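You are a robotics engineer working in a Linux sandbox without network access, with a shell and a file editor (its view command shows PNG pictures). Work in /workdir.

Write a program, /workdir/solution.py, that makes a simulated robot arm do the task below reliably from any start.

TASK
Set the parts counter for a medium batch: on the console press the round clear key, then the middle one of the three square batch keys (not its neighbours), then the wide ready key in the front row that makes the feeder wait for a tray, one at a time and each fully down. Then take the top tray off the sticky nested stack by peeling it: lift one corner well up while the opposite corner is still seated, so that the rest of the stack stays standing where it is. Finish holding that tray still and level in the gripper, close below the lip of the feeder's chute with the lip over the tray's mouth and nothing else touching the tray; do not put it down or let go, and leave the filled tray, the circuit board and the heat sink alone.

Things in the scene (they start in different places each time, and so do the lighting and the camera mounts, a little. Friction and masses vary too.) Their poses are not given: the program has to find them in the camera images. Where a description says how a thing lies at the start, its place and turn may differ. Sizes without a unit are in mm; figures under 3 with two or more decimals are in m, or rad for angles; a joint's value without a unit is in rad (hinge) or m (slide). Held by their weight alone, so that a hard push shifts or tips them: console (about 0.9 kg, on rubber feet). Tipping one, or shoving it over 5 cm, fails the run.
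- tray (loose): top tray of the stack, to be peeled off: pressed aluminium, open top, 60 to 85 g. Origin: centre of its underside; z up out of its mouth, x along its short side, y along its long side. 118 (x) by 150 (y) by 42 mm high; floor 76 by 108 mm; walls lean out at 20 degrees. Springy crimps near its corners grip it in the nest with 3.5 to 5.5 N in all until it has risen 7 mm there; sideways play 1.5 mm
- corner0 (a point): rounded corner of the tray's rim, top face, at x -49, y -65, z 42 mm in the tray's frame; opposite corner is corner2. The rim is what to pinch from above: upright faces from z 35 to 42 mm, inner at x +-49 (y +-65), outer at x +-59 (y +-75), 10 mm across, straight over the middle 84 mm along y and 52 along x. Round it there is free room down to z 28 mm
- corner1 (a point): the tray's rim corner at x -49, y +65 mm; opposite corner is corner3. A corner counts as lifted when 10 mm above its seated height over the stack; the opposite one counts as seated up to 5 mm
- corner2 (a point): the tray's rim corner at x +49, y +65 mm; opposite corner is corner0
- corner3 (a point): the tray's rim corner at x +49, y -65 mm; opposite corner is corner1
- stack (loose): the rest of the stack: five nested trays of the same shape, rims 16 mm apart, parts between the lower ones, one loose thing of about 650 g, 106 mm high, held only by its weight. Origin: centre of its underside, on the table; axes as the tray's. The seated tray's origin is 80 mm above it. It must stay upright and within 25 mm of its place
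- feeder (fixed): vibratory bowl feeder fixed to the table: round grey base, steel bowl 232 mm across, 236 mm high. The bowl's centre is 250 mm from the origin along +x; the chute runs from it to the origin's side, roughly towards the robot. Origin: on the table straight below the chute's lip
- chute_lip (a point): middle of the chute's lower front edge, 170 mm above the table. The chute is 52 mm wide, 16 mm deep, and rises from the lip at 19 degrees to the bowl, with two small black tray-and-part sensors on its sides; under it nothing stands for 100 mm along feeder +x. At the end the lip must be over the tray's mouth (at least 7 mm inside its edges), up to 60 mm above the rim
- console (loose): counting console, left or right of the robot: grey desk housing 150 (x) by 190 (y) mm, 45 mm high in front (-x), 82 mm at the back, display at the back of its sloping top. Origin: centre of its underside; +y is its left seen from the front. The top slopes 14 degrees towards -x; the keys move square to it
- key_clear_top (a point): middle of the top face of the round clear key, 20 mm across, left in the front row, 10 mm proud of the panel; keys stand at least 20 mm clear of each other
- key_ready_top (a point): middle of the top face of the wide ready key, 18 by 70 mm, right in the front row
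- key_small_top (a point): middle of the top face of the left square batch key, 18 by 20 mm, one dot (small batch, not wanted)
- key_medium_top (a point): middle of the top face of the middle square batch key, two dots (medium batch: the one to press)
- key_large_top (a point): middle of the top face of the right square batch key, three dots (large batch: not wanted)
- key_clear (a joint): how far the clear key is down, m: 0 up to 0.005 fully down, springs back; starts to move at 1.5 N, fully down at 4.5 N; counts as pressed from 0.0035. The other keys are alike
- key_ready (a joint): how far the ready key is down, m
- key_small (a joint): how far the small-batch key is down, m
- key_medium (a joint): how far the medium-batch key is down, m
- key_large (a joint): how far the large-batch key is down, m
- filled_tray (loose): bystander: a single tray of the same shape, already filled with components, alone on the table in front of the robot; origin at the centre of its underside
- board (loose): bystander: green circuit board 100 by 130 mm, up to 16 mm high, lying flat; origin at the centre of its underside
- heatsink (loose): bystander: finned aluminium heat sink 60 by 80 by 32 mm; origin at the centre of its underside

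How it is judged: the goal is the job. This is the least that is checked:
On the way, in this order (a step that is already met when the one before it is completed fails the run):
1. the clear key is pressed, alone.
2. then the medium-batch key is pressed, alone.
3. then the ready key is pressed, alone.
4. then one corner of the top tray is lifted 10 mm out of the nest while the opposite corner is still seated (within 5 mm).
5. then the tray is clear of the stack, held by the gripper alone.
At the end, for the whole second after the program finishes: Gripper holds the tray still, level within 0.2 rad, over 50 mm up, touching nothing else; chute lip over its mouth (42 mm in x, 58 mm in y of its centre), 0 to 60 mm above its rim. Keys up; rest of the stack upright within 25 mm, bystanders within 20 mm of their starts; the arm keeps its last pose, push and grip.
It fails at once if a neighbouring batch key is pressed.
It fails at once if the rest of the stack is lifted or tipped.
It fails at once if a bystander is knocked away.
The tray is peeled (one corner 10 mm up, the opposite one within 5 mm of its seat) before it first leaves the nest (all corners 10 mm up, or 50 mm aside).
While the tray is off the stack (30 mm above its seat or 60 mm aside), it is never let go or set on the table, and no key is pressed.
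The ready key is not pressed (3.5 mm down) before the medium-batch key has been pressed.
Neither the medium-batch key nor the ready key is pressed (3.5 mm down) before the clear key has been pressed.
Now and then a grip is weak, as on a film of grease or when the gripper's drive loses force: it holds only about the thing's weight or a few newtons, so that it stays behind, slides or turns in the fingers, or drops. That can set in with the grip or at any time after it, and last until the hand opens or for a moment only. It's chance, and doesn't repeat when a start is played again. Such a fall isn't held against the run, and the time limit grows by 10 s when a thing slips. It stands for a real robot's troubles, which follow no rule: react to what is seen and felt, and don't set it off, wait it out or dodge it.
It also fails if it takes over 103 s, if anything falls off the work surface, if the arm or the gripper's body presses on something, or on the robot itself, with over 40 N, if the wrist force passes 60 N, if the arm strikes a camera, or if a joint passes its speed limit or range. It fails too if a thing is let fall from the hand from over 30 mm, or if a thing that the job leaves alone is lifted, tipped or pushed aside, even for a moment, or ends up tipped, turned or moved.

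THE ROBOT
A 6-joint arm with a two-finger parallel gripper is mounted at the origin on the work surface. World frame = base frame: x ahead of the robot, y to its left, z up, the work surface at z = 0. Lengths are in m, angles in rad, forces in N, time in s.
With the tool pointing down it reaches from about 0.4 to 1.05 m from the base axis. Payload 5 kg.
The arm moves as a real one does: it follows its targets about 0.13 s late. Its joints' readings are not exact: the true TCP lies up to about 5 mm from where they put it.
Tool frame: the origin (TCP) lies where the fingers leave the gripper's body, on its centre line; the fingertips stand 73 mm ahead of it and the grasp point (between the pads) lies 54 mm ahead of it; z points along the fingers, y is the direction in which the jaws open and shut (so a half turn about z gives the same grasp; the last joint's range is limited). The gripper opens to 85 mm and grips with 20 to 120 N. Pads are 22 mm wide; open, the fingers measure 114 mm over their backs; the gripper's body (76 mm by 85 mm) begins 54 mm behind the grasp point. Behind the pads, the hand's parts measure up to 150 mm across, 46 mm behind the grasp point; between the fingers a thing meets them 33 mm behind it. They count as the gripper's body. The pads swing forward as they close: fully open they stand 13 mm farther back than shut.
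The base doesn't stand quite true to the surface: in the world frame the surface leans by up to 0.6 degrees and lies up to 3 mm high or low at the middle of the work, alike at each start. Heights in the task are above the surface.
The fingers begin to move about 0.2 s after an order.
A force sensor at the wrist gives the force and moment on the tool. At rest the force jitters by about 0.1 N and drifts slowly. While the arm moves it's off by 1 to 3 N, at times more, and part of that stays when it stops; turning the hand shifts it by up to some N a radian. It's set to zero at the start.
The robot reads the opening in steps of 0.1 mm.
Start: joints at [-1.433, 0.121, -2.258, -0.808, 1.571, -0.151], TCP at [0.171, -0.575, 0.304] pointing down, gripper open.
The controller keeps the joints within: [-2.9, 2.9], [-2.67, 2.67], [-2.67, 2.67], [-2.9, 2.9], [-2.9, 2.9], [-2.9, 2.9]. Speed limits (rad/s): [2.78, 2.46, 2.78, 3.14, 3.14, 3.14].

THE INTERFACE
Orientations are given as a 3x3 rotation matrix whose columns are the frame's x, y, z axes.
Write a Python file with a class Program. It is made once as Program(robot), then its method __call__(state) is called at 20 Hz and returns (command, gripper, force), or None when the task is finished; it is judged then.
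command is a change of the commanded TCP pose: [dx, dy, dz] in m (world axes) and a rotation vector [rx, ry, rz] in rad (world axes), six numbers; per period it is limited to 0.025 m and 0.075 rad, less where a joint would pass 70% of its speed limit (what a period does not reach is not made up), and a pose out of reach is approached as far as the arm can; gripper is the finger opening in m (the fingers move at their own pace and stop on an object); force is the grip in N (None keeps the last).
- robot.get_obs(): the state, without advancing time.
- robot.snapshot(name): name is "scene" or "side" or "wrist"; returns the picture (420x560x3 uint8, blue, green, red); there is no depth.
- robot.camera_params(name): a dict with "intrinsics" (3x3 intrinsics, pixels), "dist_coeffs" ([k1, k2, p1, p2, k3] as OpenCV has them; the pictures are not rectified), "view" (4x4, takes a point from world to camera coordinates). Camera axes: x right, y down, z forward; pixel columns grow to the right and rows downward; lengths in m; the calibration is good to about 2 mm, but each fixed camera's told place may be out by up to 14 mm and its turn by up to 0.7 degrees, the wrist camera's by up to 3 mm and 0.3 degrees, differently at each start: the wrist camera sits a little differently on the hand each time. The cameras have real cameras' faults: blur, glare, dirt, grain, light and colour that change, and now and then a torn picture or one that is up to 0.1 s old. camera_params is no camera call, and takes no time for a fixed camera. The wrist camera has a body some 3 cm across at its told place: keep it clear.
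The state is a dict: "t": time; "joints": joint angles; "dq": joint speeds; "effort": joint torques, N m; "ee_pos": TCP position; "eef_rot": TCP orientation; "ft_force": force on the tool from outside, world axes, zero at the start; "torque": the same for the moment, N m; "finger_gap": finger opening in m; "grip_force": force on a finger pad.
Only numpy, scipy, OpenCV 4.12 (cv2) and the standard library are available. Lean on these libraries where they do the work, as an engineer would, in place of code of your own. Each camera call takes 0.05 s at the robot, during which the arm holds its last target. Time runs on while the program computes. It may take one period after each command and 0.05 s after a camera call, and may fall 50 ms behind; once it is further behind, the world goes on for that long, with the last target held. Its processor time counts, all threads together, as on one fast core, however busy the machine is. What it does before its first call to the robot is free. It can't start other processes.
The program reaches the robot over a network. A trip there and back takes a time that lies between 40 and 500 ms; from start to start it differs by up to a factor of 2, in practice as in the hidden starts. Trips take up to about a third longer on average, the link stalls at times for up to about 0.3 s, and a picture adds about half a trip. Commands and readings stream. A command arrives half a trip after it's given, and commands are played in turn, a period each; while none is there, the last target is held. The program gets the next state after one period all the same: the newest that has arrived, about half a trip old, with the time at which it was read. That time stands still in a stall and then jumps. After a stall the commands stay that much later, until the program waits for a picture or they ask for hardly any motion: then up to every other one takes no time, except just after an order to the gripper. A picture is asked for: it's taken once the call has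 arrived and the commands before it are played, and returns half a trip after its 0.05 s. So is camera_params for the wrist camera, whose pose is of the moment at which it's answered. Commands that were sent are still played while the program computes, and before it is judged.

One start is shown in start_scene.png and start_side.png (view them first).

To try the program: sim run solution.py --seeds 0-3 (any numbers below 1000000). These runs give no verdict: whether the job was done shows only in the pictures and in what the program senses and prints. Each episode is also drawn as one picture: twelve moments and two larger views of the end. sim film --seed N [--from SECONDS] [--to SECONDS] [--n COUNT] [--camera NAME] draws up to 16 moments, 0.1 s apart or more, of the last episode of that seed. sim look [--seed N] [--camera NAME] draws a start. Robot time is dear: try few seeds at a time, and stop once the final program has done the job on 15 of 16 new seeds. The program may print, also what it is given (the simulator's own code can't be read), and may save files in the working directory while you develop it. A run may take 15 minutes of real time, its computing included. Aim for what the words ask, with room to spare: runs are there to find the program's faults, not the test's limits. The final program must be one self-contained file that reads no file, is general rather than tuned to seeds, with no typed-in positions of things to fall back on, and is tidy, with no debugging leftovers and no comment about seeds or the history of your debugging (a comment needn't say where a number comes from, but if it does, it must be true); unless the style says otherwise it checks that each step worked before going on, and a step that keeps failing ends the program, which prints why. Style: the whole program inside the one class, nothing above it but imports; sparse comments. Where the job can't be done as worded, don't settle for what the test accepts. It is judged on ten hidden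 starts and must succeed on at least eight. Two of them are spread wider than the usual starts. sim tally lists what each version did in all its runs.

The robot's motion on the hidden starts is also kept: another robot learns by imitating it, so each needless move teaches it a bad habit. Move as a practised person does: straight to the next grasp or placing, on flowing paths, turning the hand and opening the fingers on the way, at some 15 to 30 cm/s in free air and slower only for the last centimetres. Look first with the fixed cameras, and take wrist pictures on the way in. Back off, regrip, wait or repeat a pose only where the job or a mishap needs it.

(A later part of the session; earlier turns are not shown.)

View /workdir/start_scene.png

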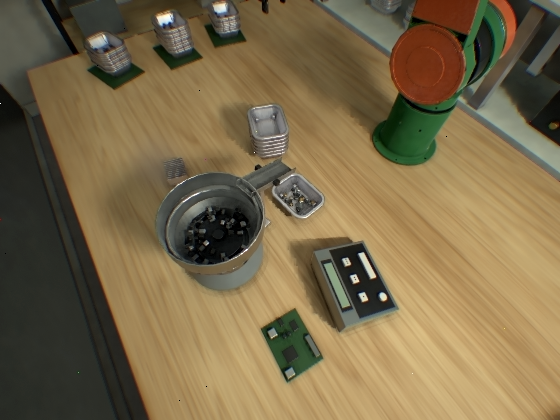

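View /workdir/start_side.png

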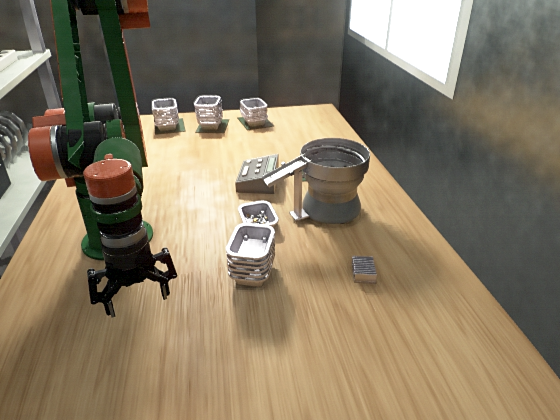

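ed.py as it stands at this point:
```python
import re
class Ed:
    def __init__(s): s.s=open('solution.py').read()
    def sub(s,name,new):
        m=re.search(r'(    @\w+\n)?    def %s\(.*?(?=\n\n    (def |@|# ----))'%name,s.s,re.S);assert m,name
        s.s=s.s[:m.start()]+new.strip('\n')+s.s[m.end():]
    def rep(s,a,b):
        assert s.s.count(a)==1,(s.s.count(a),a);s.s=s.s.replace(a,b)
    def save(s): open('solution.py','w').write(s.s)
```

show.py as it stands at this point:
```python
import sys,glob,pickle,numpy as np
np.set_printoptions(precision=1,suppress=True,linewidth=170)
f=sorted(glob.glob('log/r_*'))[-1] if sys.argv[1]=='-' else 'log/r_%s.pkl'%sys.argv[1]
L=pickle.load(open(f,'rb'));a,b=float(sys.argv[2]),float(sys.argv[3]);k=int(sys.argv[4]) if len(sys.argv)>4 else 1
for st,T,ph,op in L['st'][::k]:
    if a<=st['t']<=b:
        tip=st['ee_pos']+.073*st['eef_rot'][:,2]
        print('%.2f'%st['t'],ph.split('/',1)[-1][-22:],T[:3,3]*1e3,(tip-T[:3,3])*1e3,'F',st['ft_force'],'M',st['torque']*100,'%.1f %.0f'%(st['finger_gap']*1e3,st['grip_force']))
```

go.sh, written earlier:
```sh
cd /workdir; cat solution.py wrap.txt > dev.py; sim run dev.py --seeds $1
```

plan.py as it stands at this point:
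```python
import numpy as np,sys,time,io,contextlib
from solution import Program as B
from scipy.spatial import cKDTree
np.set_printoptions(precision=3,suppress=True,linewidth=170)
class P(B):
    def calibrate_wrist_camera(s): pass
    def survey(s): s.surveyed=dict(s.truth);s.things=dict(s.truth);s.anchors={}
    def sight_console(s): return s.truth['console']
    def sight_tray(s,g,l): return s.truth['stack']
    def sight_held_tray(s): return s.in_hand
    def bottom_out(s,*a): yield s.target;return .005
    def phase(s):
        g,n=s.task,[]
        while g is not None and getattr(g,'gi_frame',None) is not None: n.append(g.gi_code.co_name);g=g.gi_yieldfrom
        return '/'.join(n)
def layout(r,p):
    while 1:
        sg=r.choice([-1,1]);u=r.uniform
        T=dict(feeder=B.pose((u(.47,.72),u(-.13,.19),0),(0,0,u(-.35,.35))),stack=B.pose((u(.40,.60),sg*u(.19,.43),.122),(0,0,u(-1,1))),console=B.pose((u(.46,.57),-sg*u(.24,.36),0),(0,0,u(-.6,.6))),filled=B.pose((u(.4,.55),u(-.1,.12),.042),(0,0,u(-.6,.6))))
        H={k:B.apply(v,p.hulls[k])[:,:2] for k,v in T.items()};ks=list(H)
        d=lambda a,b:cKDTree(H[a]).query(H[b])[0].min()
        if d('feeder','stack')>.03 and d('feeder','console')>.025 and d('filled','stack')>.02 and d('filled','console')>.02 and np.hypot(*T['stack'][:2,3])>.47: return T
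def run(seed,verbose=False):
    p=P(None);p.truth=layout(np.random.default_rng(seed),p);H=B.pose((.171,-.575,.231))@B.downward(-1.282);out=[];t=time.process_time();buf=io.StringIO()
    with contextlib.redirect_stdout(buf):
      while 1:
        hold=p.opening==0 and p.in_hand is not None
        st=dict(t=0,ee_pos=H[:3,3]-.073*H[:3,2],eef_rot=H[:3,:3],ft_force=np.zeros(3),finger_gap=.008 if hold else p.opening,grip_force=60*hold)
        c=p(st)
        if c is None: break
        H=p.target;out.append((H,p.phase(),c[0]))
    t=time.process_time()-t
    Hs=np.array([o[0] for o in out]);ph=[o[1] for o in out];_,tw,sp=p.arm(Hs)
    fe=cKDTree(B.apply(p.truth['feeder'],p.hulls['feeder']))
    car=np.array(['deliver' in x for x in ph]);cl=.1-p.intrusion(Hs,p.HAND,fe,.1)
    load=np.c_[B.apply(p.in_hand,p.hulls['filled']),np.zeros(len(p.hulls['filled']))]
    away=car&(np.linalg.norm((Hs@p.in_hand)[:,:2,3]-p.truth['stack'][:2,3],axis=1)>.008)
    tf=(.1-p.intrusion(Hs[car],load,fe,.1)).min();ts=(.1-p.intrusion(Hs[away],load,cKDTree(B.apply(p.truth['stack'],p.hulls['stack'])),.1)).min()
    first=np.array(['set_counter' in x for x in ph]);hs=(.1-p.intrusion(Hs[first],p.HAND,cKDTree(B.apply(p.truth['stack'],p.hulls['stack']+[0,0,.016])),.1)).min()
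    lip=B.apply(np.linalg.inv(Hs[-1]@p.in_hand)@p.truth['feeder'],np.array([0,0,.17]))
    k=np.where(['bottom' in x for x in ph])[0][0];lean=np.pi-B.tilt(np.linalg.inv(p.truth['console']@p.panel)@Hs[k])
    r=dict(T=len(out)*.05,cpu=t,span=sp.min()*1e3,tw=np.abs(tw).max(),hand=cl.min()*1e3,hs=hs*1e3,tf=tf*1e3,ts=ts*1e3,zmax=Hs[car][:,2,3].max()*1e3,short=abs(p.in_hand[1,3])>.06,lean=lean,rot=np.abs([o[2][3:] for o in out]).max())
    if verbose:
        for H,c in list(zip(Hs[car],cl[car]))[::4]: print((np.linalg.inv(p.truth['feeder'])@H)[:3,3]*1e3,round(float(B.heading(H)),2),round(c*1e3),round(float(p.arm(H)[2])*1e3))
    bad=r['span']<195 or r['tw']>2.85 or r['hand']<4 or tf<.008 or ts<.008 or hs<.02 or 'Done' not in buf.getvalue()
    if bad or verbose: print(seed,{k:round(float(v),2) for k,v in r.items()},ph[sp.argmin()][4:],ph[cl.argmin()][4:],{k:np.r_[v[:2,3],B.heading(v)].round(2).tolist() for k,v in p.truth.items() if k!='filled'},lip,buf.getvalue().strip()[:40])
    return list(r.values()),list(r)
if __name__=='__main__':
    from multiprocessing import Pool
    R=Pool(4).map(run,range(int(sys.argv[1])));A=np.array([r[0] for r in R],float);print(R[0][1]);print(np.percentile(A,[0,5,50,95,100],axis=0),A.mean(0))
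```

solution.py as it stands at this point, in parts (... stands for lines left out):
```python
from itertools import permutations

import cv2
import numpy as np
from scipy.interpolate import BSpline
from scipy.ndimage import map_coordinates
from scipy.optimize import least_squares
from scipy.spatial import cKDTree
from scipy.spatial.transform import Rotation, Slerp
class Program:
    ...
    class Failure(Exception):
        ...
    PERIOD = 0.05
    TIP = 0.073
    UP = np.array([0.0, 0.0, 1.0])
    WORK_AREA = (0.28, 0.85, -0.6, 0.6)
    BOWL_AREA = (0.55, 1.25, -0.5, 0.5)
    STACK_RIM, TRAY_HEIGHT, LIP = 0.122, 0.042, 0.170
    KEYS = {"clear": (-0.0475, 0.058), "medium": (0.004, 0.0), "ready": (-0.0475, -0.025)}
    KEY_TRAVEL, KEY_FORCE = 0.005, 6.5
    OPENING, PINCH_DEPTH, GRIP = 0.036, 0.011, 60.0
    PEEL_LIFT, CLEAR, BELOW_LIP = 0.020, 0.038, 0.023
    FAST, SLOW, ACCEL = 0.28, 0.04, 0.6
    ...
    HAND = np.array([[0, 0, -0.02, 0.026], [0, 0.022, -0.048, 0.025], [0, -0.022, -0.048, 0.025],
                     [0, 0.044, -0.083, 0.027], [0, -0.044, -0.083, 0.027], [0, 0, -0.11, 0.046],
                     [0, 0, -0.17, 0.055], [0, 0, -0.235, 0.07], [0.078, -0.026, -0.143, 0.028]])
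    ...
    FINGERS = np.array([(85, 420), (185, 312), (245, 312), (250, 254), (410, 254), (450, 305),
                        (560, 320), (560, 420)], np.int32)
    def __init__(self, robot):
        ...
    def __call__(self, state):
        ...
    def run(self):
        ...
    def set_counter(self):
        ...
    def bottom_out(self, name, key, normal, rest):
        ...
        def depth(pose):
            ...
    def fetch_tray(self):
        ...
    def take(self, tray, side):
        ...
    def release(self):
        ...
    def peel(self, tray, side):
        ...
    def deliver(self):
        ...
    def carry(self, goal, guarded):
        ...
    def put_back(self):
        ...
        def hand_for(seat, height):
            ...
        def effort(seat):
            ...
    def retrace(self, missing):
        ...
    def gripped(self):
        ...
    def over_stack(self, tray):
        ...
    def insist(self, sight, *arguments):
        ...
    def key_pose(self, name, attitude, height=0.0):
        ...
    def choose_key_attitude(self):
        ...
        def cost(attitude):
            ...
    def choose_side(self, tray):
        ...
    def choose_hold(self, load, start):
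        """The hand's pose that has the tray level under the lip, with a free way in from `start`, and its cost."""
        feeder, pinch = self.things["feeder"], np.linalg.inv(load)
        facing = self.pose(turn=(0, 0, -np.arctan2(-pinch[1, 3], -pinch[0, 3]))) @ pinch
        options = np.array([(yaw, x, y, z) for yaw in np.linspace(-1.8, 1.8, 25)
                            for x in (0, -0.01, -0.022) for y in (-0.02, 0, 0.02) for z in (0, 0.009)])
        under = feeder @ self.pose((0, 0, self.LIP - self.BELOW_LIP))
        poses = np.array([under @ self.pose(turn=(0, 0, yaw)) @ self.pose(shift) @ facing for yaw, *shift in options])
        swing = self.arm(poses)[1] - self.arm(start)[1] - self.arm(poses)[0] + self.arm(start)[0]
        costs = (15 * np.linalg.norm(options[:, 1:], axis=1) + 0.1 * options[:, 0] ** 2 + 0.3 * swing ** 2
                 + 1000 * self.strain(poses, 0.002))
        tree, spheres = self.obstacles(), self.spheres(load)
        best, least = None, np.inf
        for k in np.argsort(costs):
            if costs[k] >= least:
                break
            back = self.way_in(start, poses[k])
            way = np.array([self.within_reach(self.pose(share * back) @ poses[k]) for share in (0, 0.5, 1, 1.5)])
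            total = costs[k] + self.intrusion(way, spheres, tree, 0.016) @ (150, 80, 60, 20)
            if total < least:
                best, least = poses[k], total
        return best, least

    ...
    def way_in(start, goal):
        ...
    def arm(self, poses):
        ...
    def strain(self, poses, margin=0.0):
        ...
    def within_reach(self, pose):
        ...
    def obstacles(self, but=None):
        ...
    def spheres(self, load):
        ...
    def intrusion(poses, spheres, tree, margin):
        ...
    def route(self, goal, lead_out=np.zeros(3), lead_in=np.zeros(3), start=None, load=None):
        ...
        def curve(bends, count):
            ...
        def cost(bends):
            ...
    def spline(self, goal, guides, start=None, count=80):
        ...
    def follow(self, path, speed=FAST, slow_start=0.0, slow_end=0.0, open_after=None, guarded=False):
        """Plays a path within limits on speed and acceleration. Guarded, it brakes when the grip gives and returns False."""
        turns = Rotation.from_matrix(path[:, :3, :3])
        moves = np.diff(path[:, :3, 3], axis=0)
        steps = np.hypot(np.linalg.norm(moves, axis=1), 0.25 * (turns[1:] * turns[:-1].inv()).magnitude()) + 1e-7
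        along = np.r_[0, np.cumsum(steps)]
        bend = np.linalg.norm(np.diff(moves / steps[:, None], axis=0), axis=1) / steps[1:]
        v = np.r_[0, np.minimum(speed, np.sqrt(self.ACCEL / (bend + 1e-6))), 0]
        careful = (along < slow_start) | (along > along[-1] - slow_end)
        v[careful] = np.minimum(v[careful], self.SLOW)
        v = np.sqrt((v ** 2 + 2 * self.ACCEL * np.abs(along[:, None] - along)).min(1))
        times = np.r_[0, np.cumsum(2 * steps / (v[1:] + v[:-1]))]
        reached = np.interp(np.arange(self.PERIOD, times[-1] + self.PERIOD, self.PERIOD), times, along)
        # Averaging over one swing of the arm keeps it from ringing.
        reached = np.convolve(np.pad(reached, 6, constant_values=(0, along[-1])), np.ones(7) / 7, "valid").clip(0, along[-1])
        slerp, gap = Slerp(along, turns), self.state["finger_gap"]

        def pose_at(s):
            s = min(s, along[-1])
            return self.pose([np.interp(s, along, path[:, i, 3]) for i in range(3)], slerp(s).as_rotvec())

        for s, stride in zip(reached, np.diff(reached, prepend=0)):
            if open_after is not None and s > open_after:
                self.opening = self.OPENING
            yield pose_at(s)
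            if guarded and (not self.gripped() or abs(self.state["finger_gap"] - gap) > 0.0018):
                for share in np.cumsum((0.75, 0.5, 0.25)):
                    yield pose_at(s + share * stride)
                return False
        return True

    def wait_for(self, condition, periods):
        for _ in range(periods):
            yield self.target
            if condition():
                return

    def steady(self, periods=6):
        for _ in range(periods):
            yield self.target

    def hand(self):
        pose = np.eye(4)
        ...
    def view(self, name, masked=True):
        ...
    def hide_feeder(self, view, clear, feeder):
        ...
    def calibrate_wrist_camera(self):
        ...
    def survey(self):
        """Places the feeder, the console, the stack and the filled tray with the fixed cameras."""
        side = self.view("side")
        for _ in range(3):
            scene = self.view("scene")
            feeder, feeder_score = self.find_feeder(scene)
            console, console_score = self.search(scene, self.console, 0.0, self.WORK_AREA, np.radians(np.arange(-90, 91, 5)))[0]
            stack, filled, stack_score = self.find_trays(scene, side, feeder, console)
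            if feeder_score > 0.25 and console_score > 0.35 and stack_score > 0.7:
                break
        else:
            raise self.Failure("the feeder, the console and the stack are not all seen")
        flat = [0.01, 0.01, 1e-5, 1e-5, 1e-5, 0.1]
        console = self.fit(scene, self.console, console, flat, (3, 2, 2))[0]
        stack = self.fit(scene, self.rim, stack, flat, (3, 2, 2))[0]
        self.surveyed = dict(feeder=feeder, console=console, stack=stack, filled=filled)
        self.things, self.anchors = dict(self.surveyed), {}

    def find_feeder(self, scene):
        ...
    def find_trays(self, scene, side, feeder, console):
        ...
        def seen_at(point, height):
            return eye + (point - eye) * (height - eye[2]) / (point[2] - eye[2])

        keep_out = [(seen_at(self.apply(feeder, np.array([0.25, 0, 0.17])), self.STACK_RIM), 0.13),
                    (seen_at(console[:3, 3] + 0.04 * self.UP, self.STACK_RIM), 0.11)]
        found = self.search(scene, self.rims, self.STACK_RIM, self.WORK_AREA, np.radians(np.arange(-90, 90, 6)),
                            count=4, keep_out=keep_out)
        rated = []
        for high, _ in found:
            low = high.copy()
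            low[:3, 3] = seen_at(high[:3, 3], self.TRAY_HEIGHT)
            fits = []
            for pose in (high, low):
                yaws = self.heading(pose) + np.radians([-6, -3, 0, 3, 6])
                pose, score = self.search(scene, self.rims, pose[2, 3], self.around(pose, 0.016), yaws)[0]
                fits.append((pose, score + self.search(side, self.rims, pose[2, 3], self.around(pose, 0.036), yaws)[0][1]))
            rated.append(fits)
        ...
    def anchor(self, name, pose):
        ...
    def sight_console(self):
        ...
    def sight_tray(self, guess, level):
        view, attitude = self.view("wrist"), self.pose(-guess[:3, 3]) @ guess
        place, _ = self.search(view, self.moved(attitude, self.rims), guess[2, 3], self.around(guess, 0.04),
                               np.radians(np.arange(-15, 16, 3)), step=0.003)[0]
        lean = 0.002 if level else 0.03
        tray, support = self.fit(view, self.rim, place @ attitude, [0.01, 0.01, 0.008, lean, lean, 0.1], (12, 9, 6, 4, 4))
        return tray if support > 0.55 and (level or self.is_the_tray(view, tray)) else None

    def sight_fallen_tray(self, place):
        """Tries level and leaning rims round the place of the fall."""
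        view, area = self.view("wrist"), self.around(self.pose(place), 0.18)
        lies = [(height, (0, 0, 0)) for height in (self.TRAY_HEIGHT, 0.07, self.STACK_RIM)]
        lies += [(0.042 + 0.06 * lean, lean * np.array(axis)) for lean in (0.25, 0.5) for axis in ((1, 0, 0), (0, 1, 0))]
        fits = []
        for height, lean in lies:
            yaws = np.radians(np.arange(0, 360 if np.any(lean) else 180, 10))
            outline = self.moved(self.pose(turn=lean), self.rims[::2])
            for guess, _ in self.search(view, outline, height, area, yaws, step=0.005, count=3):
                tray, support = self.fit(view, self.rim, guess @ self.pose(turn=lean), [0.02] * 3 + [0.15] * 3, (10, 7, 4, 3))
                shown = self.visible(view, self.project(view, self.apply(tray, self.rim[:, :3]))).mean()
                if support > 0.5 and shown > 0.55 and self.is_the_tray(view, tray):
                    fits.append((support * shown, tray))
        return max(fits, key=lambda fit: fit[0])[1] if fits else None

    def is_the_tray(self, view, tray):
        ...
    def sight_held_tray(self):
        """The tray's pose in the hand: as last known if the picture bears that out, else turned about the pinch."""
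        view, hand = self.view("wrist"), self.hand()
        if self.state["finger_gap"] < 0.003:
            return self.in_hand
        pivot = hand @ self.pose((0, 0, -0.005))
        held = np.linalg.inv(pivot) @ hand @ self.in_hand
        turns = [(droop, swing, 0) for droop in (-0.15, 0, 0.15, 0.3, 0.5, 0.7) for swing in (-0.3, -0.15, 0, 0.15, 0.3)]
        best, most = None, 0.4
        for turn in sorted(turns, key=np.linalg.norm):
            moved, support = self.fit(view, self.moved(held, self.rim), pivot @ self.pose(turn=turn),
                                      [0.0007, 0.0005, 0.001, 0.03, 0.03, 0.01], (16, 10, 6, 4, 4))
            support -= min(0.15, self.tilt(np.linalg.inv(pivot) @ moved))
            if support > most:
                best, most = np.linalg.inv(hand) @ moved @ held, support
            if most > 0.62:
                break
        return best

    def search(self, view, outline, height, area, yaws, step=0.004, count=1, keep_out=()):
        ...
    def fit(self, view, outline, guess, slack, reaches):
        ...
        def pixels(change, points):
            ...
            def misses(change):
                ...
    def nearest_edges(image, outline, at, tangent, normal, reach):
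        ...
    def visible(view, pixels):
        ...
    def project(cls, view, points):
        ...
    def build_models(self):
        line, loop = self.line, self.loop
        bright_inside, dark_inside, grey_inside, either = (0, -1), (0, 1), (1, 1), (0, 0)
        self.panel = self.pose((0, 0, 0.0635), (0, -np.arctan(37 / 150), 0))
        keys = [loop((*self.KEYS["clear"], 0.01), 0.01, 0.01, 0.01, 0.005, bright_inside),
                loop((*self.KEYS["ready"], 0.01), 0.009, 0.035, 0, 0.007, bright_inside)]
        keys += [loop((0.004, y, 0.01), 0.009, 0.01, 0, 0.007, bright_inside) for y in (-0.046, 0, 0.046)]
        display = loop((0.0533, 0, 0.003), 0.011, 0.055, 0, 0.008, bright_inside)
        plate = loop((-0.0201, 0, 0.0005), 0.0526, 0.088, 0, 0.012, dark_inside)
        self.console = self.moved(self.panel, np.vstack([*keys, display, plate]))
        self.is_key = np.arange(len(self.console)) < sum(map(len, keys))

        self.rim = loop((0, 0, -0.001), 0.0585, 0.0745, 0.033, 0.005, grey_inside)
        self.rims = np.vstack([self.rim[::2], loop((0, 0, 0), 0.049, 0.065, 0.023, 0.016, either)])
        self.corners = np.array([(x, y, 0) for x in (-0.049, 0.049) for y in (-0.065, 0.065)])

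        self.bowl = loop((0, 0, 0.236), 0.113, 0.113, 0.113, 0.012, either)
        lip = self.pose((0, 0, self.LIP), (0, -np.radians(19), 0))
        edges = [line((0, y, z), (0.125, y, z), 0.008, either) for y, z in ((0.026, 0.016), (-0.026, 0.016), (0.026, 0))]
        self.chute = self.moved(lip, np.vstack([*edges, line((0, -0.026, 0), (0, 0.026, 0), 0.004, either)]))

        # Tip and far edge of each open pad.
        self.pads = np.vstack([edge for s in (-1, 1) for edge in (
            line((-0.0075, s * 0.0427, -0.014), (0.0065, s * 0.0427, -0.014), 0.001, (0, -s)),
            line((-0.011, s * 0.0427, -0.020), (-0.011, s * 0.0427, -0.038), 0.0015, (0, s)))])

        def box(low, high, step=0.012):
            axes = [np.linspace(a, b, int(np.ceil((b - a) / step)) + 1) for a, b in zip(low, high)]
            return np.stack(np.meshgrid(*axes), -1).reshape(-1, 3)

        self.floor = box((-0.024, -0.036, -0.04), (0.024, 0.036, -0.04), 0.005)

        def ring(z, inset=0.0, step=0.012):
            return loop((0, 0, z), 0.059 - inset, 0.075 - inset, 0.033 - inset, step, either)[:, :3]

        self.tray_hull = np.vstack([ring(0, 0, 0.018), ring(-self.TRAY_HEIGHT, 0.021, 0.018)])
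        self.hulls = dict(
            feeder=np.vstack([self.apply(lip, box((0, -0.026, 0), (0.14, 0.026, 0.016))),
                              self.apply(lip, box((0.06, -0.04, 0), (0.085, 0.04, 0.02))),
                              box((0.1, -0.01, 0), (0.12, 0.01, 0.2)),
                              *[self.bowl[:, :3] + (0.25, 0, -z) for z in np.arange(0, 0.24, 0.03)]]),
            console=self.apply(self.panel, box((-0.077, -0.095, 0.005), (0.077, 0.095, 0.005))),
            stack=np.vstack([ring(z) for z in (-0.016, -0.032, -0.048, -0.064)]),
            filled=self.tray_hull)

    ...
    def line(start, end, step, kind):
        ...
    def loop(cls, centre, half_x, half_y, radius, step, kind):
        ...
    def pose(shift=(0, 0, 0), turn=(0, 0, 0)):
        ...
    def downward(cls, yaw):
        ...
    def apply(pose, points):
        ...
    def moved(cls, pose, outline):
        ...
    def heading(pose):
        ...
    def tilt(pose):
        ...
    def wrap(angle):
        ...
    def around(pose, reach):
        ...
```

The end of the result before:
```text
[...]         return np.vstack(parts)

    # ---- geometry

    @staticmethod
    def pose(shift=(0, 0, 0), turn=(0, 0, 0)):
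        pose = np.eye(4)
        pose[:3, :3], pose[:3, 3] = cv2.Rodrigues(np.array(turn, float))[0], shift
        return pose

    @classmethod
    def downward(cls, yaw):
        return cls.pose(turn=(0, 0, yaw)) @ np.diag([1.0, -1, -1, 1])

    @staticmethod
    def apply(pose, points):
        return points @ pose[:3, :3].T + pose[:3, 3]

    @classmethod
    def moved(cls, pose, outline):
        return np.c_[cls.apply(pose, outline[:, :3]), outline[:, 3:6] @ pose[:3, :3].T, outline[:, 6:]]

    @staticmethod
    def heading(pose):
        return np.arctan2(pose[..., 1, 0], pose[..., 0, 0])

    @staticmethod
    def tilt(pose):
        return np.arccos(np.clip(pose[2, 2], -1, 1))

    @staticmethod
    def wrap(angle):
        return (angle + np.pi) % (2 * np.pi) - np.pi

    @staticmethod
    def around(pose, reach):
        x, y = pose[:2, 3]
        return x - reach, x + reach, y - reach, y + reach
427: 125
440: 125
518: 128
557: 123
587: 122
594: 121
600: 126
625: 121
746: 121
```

```bash
cd /workdir; python3 - <<'E'
from ed import Ed
e=Ed()
e.rep('Guarded, it brakes when the grip gives and returns False."""','Guarded, it stops with False if the grip gives."""')
e.rep('''        reached = np.convolve(np.pad(reached, 6, constant_values=(0, along[-1])), np.ones(7) / 7, "valid").clip(0, along[-1])
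''','''        reached = np.convolve(np.pad(reached, 6, constant_values=(0, along[-1])), np.ones(7) / 7, "valid")
''')
e.rep('''            console, console_score = self.search(scene, self.console, 0.0, self.WORK_AREA, np.radians(np.arange(-90, 91, 5)))[0]
''','''            console, console_score = self.search(scene, self.console, 0.0, self.WORK_AREA,
                                                 np.radians(np.arange(-90, 91, 5)))[0]
''')
e.rep('''                fits.append((pose, score + self.search(side, self.rims, pose[2, 3], self.around(pose, 0.036), yaws)[0][1]))
''','''                _, side_score = self.search(side, self.rims, pose[2, 3], self.around(pose, 0.036), yaws)[0]
                fits.append((pose, score + side_score))
''')
e.rep('''        lean = 0.002 if level else 0.03
        tray, support = self.fit(view, self.rim, place @ attitude, [0.01, 0.01, 0.008, lean, lean, 0.1], (12, 9, 6, 4, 4))
''','''        lean = 0.002 if level else 0.03
        slack = [0.01, 0.01, 0.008, lean, lean, 0.1]
        tray, support = self.fit(view, self.rim, place @ attitude, slack, (12, 9, 6, 4, 4))
''')
e.rep('''        lies += [(0.042 + 0.06 * lean, lean * np.array(axis)) for lean in (0.25, 0.5) for axis in ((1, 0, 0), (0, 1, 0))]
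''','''        lies += [(self.TRAY_HEIGHT + 0.06 * lean, lean * axis) for lean in (0.25, 0.5) for axis in np.eye(3)[:2]]
''')
e.rep('''guess @ self.pose(turn=lean), [0.02] * 3 + [0.15] * 3, (10''','''guess @ self.pose(turn=lean),
                                         [0.02] * 3 + [0.15] * 3, (10''')
e.rep('''        turns = [(droop, swing, 0) for droop in (-0.15, 0, 0.15, 0.3, 0.5, 0.7) for swing in (-0.3, -0.15, 0, 0.15, 0.3)]
''','''        turns = product((-0.15, 0, 0.15, 0.3, 0.5, 0.7), (-0.3, -0.15, 0, 0.15, 0.3), (0,))
''')
e.rep("import permutations","import permutations, product")
e.rep("edges = [line((0, y, z), (0.125, y, z), 0.008, either) for y","edges = [line((0, y, z), (0.125, y, z), 0.008, either)\n                 for y")
e.rep("def steady(self, periods=6)","def steady(self, periods=6)")
e.rep('''        lip = self.pose((0, 0, self.LIP), (0, -np.radians(19), 0))
''','''        lip = self.pose((0, 0, self.LIP), (0, -np.radians(19), 0))
''')
e.rep('''        self.floor = box((-0.024, -0.036, -0.04), (0.024, 0.036, -0.04), 0.005)

''','')
e.rep('''        self.tray_hull = np''','''        self.floor = box((-0.024, -0.036, -0.04), (0.024, 0.036, -0.04), 0.005)
        self.tray_hull = np''')
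e.save()
E
OMP_NUM_THREADS=1 python3 plan.py 40 | tail -6 | cut -c1-200; sim run solution.py --seeds 100-107
```

```text
seed 100: ran (22.57 s, 1.18 s of it while the program computed)
  peaks (forces smoothed over 0.04 s; joint_speed as a share of its limit): {'wrist_N': 27.2, 'joint_speed': 0.29}
  printed:
    The clear key is down: 3.8 mm, 8.5 N.
    The medium key is down: 4.5 mm, 8.9 N.
    The ready key is down: 4.9 mm, 12.5 N.
    Peeling: one corner 21 mm up, the opposite one -1 mm.
    Done: lip at (9, 20) mm, 16 mm over the rim; tilt 0.04 rad.
seed 101: ran (25.54 s, 0.83 s of it while the program computed)
  peaks (forces smoothed over 0.04 s; joint_speed as a share of its limit): {'wrist_N': 24.42, 'joint_speed': 0.31}
  printed:
    The clear key is down: 5.7 mm, 6.8 N.
    The medium key is down: 6.1 mm, 13.6 N.
    The ready key is down: 6.1 mm, 13.8 N.
    Peeling: one corner 17 mm up, the opposite one -0 mm.
    Done: lip at (20, 2) mm, 29 mm over the rim; tilt 0.07 rad.
seed 102: ran (25.64 s, 0.86 s of it while the program computed)
  peaks (forces smoothed over 0.04 s; joint_speed as a share of its limit): {'wrist_N': 22.8, 'joint_speed': 0.31}
  printed:
    The clear key is down: 4.8 mm, 15.2 N.
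    The medium key is down: 5.1 mm, 14.3 N.
    The ready key is down: 5.0 mm, 6.5 N.
    Peeling: one corner 21 mm up, the opposite one 0 mm.
    Done: lip at (21, -0) mm, 25 mm over the rim; tilt 0.03 rad.
seed 103: ran (32.2 s, 1.04 s of it while the program computed)
  peaks (forces smoothed over 0.04 s; joint_speed as a share of its limit): {'wrist_N': 29.17, 'joint_speed': 0.29}
  printed:
    The clear key is down: 3.7 mm, 11.8 N.
    The medium key is down: 4.2 mm, 11.3 N.
    The ready key is down: 4.7 mm, 18.7 N.
    The tray is not in the hand; going for it again.
    The tray is not in the hand; going for it again.
    Peeling: one corner 23 mm up, the opposite one -8 mm.
    Done: lip at (21, -0) mm, 26 mm over the rim; tilt 0.05 rad.
seed 104: ran (22.49 s, 0.92 s of it while the program computed)
  peaks (forces smoothed over 0.04 s; joint_speed as a share of its limit): {'wrist_N': 20.5, 'joint_speed': 0.31}
  printed:
    The clear key is down: 3.8 mm, 14.5 N.
    The medium key is down: 3.9 mm, 9.6 N.
    The ready key is down: 4.1 mm, 8.1 N.
    Peeling: one corner 22 mm up, the opposite one -1 mm.
    Done: lip at (21, -0) mm, 25 mm over the rim; tilt 0.03 rad.
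seed 105: ran (25.1 s, 0.72 s of it while the program computed)
  peaks (forces smoothed over 0.04 s; joint_speed as a share of its limit): {'wrist_N': 25.48, 'joint_speed': 0.33}
  printed:
    The clear key is down: 5.3 mm, 12.6 N.
    The medium key is down: 5.6 mm, 15.4 N.
    The ready key is down: 5.6 mm, 11.5 N.
    Peeling: one corner 21 mm up, the opposite one 1 mm.
    Done: lip at (21, -0) mm, 25 mm over the rim; tilt 0.02 rad.
seed 106: ran (23.99 s, 0.85 s of it while the program computed)
  peaks (forces smoothed over 0.04 s; joint_speed as a share of its limit): {'wrist_N': 22.1, 'joint_speed': 0.28}
  printed:
    The clear key is down: 4.6 mm, 12.0 N.
    The medium key is down: 5.2 mm, 10.6 N.
    The ready key is down: 5.5 mm, 17.8 N.
    Peeling: one corner 20 mm up, the opposite one -1 mm.
    Done: lip at (22, 1) mm, 23 mm over the rim; tilt 0.01 rad.
seed 107: ran (25.63 s, 0.82 s of it while the program computed)
  peaks (forces smoothed over 0.04 s; joint_speed as a share of its limit): {'wrist_N': 29.22, 'joint_speed': 0.25}
  printed:
    The clear key is down: 6.7 mm, 13.4 N.
    The medium key is down: 7.1 mm, 17.2 N.
    The ready key is down: 7.3 mm, 16.7 N.
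    Peeling: one corner 21 mm up, the opposite one 0 mm.
    Done: lip at (22, 1) mm, 24 mm over the rim; tilt 0.01 rad.
seed 100 drawn, picture: /workdir/pics/film_61_100.png
seed 101 drawn, picture: /workdir/pics/film_61_101.png
seed 102 drawn, picture: /workdir/pics/film_61_102.png
seed 103 drawn, picture: /workdir/pics/film_61_103.png
seed 104 drawn, picture: /workdir/pics/film_61_104.png
seed 105 drawn, picture: /workdir/pics/film_61_105.png
seed 106 drawn, picture: /workdir/pics/film_61_106.png
seed 107 drawn, picture: /workdir/pics/film_61_107.png
8 run
multiprocessing.pool.RemoteTraceback: 
"""
Traceback (most recent call last):
  File "/workdir/plan.py", line 29, in run
    c=p(st)
  File "/workdir/solution.py", line 55, in __call__
    pose = next(self.task)
  File "/workdir/solution.py", line 71, in run
    yield from self.set_counter()
  File "/workdir/solution.py", line 79, in set_counter
    console = yield from self.insist(self.sight_console)
              ^^^^^^^^^^^^^^^^^^^^^^^^^^^^^^^^^^^^^^^^^^
  File "/workdir/solution.py", line 263, in insist
    if np.abs(self.state["dq"]).max() > 0.07:
              ~~~~~~~~~~^^^^^^
KeyError: 'dq'
"""

The above exception was the direct cause of the following exception:

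Traceback (most recent call last):
  File "/workdir/plan.py", line 50, in <module>
    R=Pool(4).map(run,range(int(sys.argv[1])));A=np.array([r[0] for r in R],float);print(R[0][1]);print(np.percentile(A,[0,5,50,95,100],axis=0),A.mean(0))
KeyError: 'dq'
```

```bash
cd /workdir; sed -i 's/st=dict(t=0,/st=dict(t=0,dq=np.zeros(6),/' plan.py; sim film --seed 103 --from 14 --to 28 --n 16 --camera wrist; python3 -c "
import cv2,numpy as np
ims=[cv2.resize(cv2.imread('pics/film_61_%d.png'%s)[675:],None,fx=.75,fy=.75,interpolation=cv2.INTER_AREA) for s in range(100,108)]
cv2.imwrite('a.png',np.vstack([np.hstack(ims[i:i+2]) for i in range(0,8,2)]))"
```

View /workdir/a.png

```bash
cd /workdir; cp $(ls -t pics/part*103* | head -1) b.png
```

View /workdir/b.png

```text
picture: /workdir/pics/part_1_103.png
```

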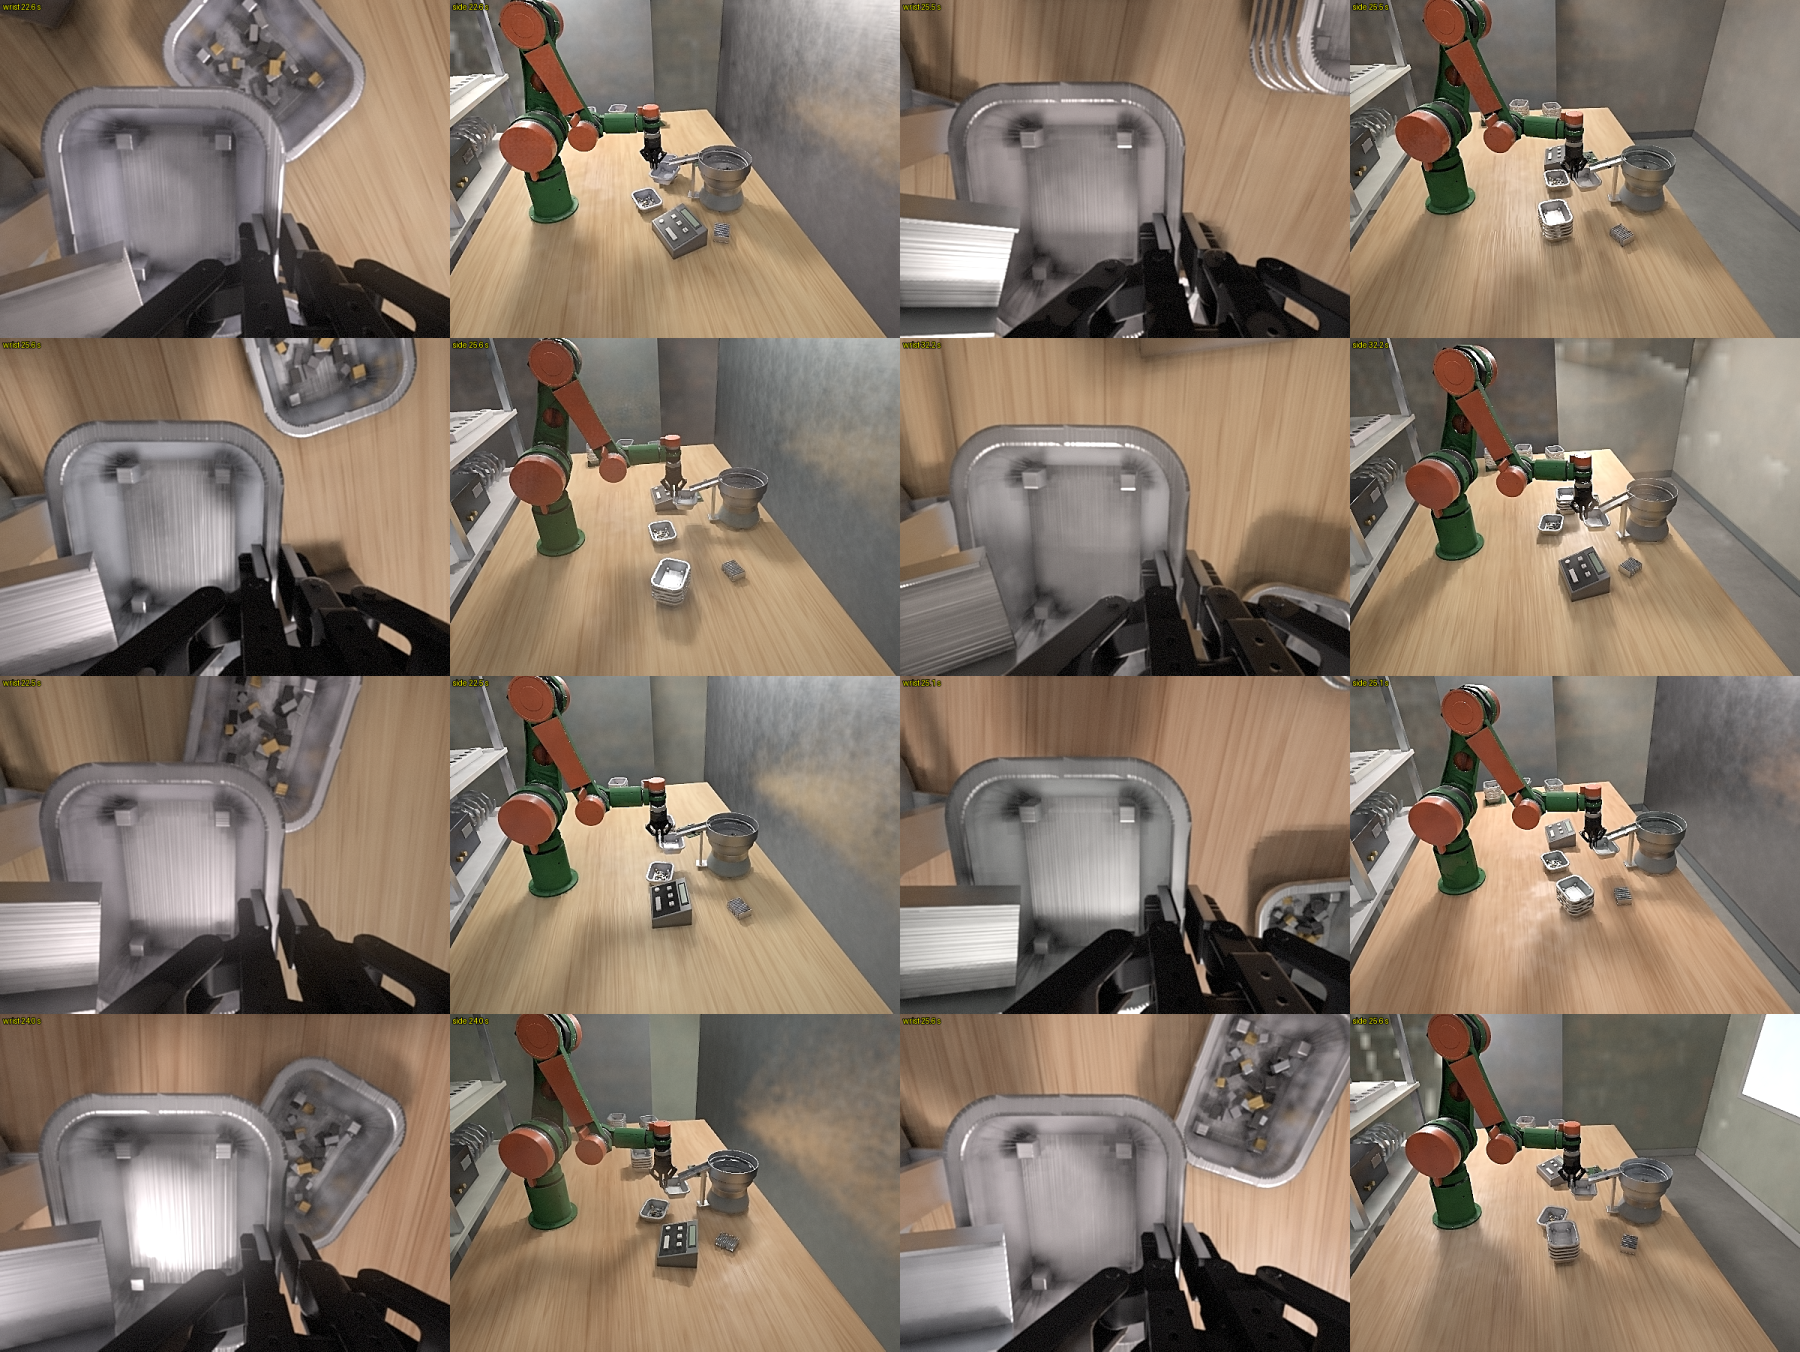

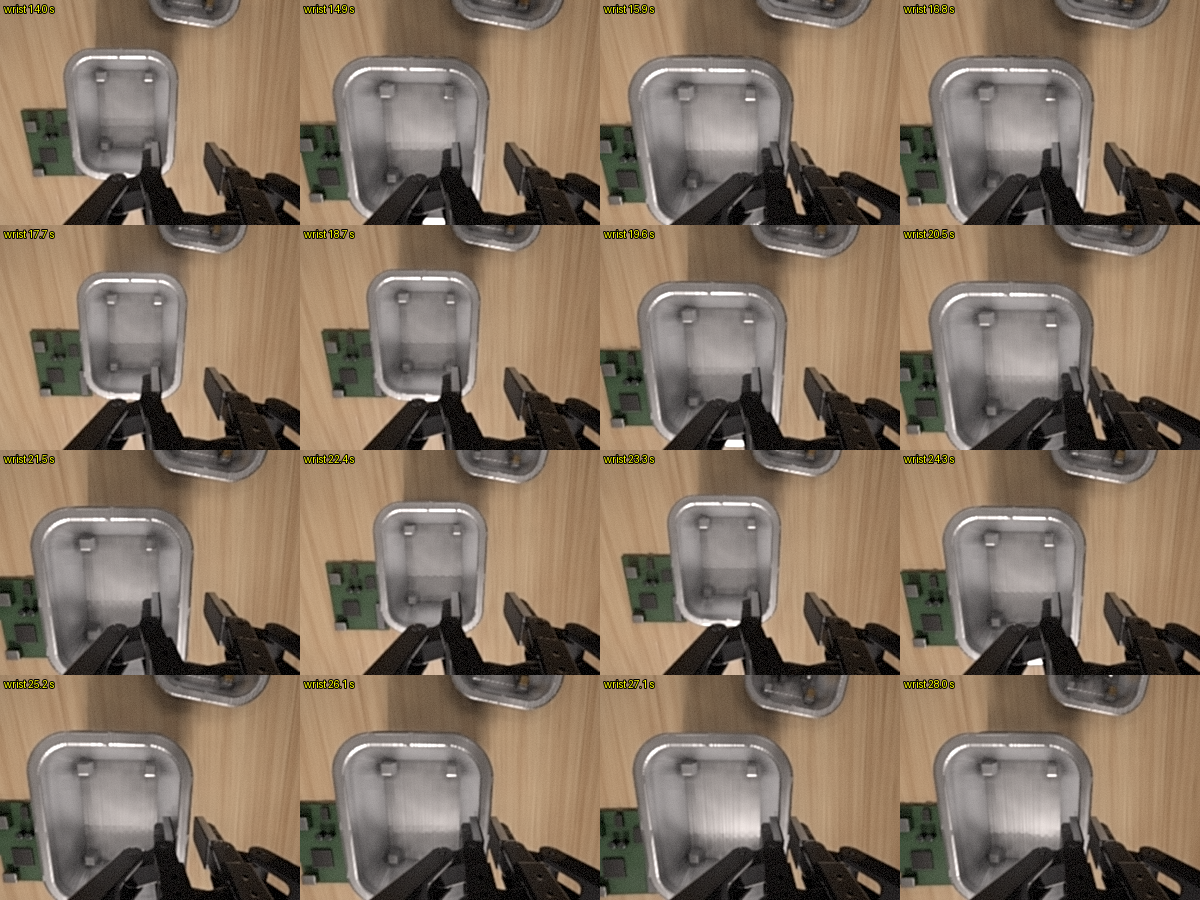

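```bash
cd /workdir; python3 - <<'E'
from ed import Ed
e=Ed()
e.rep("for x in (0, -0.01, -0.022)","for x in (-0.005, -0.014, -0.023)")
e.save()
E
bash go.sh 103; f=$(ls log | tail -1 | sed 's/r_//;s/.pkl//'); python3 show.py $f 15.3 16.6 | cut -c1-130; python3 - <<'E'
import pickle,glob,numpy as np
for f in sorted(glob.glob('old/r_*'))[3:]+sorted(glob.glob('log/r_*')):
    L=pickle.load(open(f,'rb'));S=L['st'];k=[i for i,s in enumerate(S) if 'peel' in s[2]][0]
    print(' '.join('%.1f/%.0f'%(s[0]['finger_gap']*1e3,s[0]['grip_force']) for s in S[k-3:k+5]))
E
```

```text
seed 103: ran (23.12 s, 0.95 s of it while the program computed)
  peaks (forces smoothed over 0.04 s; joint_speed as a share of its limit): {'wrist_N': 27.64, 'joint_speed': 0.33}
  printed:
    4.1 sight_console sup 1.00 d [ 2.   0.1 -6.7] [ 0.1 -0.1 -0.8] pos [ 521.5 -321.7   -6.7] gap 0.0 F 0
    The clear key is down: 3.7 mm, 12.2 N.
    The medium key is down: 4.2 mm, 11.9 N.
    The ready key is down: 4.7 mm, 17.7 N.
    13.9 sight_tray sup 1.00 d [-2.6 -1.6  4.3] [-0.1  0.   3.9] pos [541.8 226.7 119.7] gap 36.0 F 0
    17.7 held [0.85] 1 [-0.1  0.9 -2.8] [-2.2  2.7  0.4] pos [541.8 227.3 129. ] tilt 10.6 gap 8.0 F 56
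    Peeling: one corner 24 mm up, the opposite one -6 mm.
    21.4 held [0.96] 1 [ 0.   1.  -2.4] [-0.6  1.8  0. ] pos [629.3 -97.3 149.3] tilt 1.9 gap 8.0 F 56
    Done: lip at (14, -1) mm, 16 mm over the rim; tilt 0.03 rad.
    r_22421922.pkl t=21.2
seed 103 drawn, picture: /workdir/pics/film_62_103.png
1 run
15.33 take/wait_for [488.  231.  108.7] [ 0.6 -0.3  3.4] F [-0.4 -0.3 -0.2] M [-1.1  0.4  0.3] 36.0 0
15.40 take/wait_for [488.  231.  108.7] [ 0.3 -0.4  1.9] F [-0.3 -0.5 -0.2] M [-1.7  0.4  1.3] 36.0 0
15.44 take/wait_for [488.  231.  108.7] [ 0.1 -0.5  1.2] F [-0.5 -0.3  0.1] M [-2.4  2.3  0.7] 36.0 0
15.49 take/wait_for [488.  231.  108.7] [-0.  -0.5  0.7] F [-0.4 -0.5  0.3] M [-2.2  3.8  0.7] 36.0 0
15.53 take/wait_for [488.  231.  108.7] [-0.  -0.5  0.6] F [-0.3 -0.4 -0. ] M [-3.2  4.2  0.6] 36.0 0
15.60 take/wait_for [488.  231.  108.7] [ 0.  -0.5  0.6] F [-0.4 -0.2  0.1] M [-1.8  1.8 -0.2] 28.9 0
15.63 take/wait_for [488.  231.  108.7] [ 0.1 -0.5  0.7] F [-0.2 -0.2  0.3] M [-1.4  0.9  1. ] 24.0 0
15.68 take/wait_for [488.  231.  108.7] [ 0.1 -0.5  0.7] F [-0.  -0.2 -0. ] M [-2.5  1.   0.8] 16.5 0
15.75 take/wait_for [488.  231.  108.7] [ 0.2 -0.5  0.8] F [-0.4 -1.7  6.3] M [-24.8 -14.3 -12.6] 8.1 58
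15.79 take [488.  231.  108.7] [ 0.3 -0.5  0.9] F [-0.4 -1.6  2.7] M [-22.1 -17.5 -11.6] 8.1 56
15.85 ake/peel/follow/follow [488.  231.  108.8] [ 0.3 -0.5  0.8] F [-0.5 -1.5  2.8] M [-21.8 -18.6 -12.7] 8.1 56
15.90 ake/peel/follow/follow [488.  231.  108.9] [ 0.3 -0.5  0.6] F [-0.7 -1.6  2.7] M [-22.6 -18.3 -10.8] 8.1 56
15.94 ake/peel/follow/follow [487.9 231.  109.3] [ 0.3 -0.5  0.3] F [-0.7 -1.6  2.4] M [-23.6 -19.  -11.1] 8.1 56
15.99 ake/peel/follow/follow [487.9 231.  109.8] [ 0.3 -0.5 -0.2] F [-0.5 -1.6  2.8] M [-22.8 -18.9 -12.3] 8.1 56
16.05 ake/peel/follow/follow [487.9 231.  110.4] [ 0.3 -0.5 -0.9] F [-0.6 -1.6  2.6] M [-22.  -18.9 -10.6] 8.1 56
16.09 ake/peel/follow/follow [487.9 230.9 111.3] [ 0.3 -0.4 -1.7] F [ 0.2 -1.   4.1] M [-10.3 -32.4 -12.2] 8.1 56
16.14 ake/peel/follow/follow [487.8 230.9 112.3] [ 0.2 -0.5 -2.9] F [ 1.6  0.4 12.8] M [ 17.1 -66.2  -8.4] 8.1 58
16.20 ake/peel/follow/follow [487.8 230.9 113.3] [-0.1 -0.6 -4. ] F [ 2.5  1.2 12.6] M [ 30.4 -91.6  -2.7] 8.1 58
16.25 ake/peel/follow/follow [487.8 230.8 114.4] [-0.3 -0.8 -5.1] F [ 2.6  1.2 11. ] M [ 30.4 -91.1   0.6] 8.1 58
16.29 ake/peel/follow/follow [487.7 230.8 115.2] [-0.6 -0.9 -5.8] F [2.7 0.7 8.4] M [ 28.9 -85.4   1.6] 8.1 58
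16.34 ake/peel/follow/follow [487.7 230.7 116.1] [-0.9 -1.  -6.4] F [2.3 0.2 2.7] M [ 23.8 -80.    2.7] 8.1 57
16.38 ake/peel/follow/follow [487.7 230.7 116.9] [-1.2 -1.1 -6.8] F [ 2.3 -0.1  3. ] M [ 24.3 -77.9   3.6] 8.1 57
16.45 ake/peel/follow/follow [487.7 230.7 117.7] [-1.3 -1.1 -6.4] F [ 1.6 -0.2  1.4] M [ 23.9 -68.8   0.8] 8.1 56
16.50 ake/peel/follow/follow [487.6 230.7 118.6] [-1.  -1.  -5.8] F [ 1.2 -0.4  1. ] M [ 11.8 -42.6  -1.3] 8.1 56
16.54 ake/peel/follow/follow [487.6 230.7 119.4] [-0.7 -0.8 -5.3] F [ 0.7 -0.6  0.1] M [  7.  -31.3  -1. ] 8.1 56
16.59 ake/peel/follow/follow [487.6 230.7 120.2] [-0.4 -0.7 -4.7] F [ 0.6 -0.3 -0.9] M [  2.3 -20.5  -3.3] 8.0 56
26.4/0 18.9/0 10.3/10 8.1/57 8.1/57 8.1/58 8.1/58 8.1/58
28.9/0 22.7/0 16.5/0 8.2/45 7.6/61 7.6/61 7.6/61 7.6/61
24.0/0 21.5/0 9.2/23 7.7/61 7.7/60 7.7/60 7.7/60 7.7/60
21.5/0 16.5/0 16.5/0 8.0/58 8.0/58 8.0/58 8.0/61 9.4/22
22.7/0 15.2/0 9.2/28 8.0/58 8.0/58 8.0/58 8.0/58 8.0/58
31.2/0 22.7/0 14.0/0 7.7/62 7.7/60 7.7/60 7.7/60 7.7/60
17.7/0 11.4/0 8.0/57 8.0/57 8.0/57 8.0/56 8.0/56 8.0/56
20.2/0 11.4/0 7.6/61 7.6/60 7.6/60 7.6/60 7.6/60 7.6/60
16.5/0 10.2/2 7.7/60 7.7/60 7.7/60 7.7/60 7.7/60 7.7/60
21.5/0 15.2/0 7.7/61 7.7/60 7.7/60 7.7/60 7.7/60 7.7/60
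14.0/0 9.2/26 7.8/59 7.8/59 7.8/59 7.8/59 7.8/59 7.8/59
15.2/0 8.2/45 7.6/61 7.6/61 7.6/61 7.6/61 7.6/61 7.6/61
17.7/0 11.4/0 7.6/61 7.6/61 7.6/61 7.6/61 7.6/61 7.6/61
17.7/0 9.1/17 7.6/61 7.6/61 7.6/61 7.6/61 7.6/61 7.6/61
16.5/0 11.4/0 7.7/60 7.7/60 7.7/60 7.7/60 7.7/60 7.7/60
20.2/0 12.7/1 8.0/59 8.0/58 8.0/58 8.0/58 8.0/58 8.0/58
21.5/0 15.2/0 8.3/51 8.0/58 8.0/58 8.0/58 8.0/58 8.0/58
21.5/0 14.0/0 7.7/62 7.7/60 7.7/60 7.7/60 7.7/60 7.7/60
17.7/0 9.1/17 7.6/61 7.6/61 7.6/61 7.6/62 8.1/51 9.1/22
15.2/0 9.2/30 8.1/57 8.1/57 8.1/57 8.0/59 9.0/32 10.4/5
21.5/0 10.3/6 7.8/60 7.8/59 7.8/59 7.8/59 7.8/59 7.8/59
20.2/0 12.7/0 7.7/60 7.7/60 7.7/60 7.7/60 7.7/60 7.7/60
20.2/0 12.7/0 7.5/61 7.5/61 7.5/61 7.5/61 7.5/61 7.5/61
15.2/0 8.1/43 7.5/61 7.5/61 7.5/61 7.5/61 7.5/61 7.5/61
20.2/0 14.0/0 7.5/63 7.5/61 7.5/61 7.5/61 7.5/61 7.5/61
15.2/0 10.2/0 7.6/61 7.6/61 7.6/61 7.6/61 7.6/61 7.6/61
20.2/0 10.2/1 7.6/61 7.6/60 7.6/60 7.6/60 7.6/60 7.6/60
18.9/0 11.4/1 8.1/57 8.1/56 8.1/56 8.1/56 8.1/56 8.1/56
17.7/0 9.1/16 7.5/61 7.5/61 7.5/61 7.5/61 7.5/61 7.5/61
22.7/0 11.4/1 7.6/61 7.6/61 7.6/61 7.6/61 7.6/61 7.6/61
16.5/0 8.1/58 8.1/56 8.1/56 8.1/56 8.1/56 8.1/56 8.1/56
```

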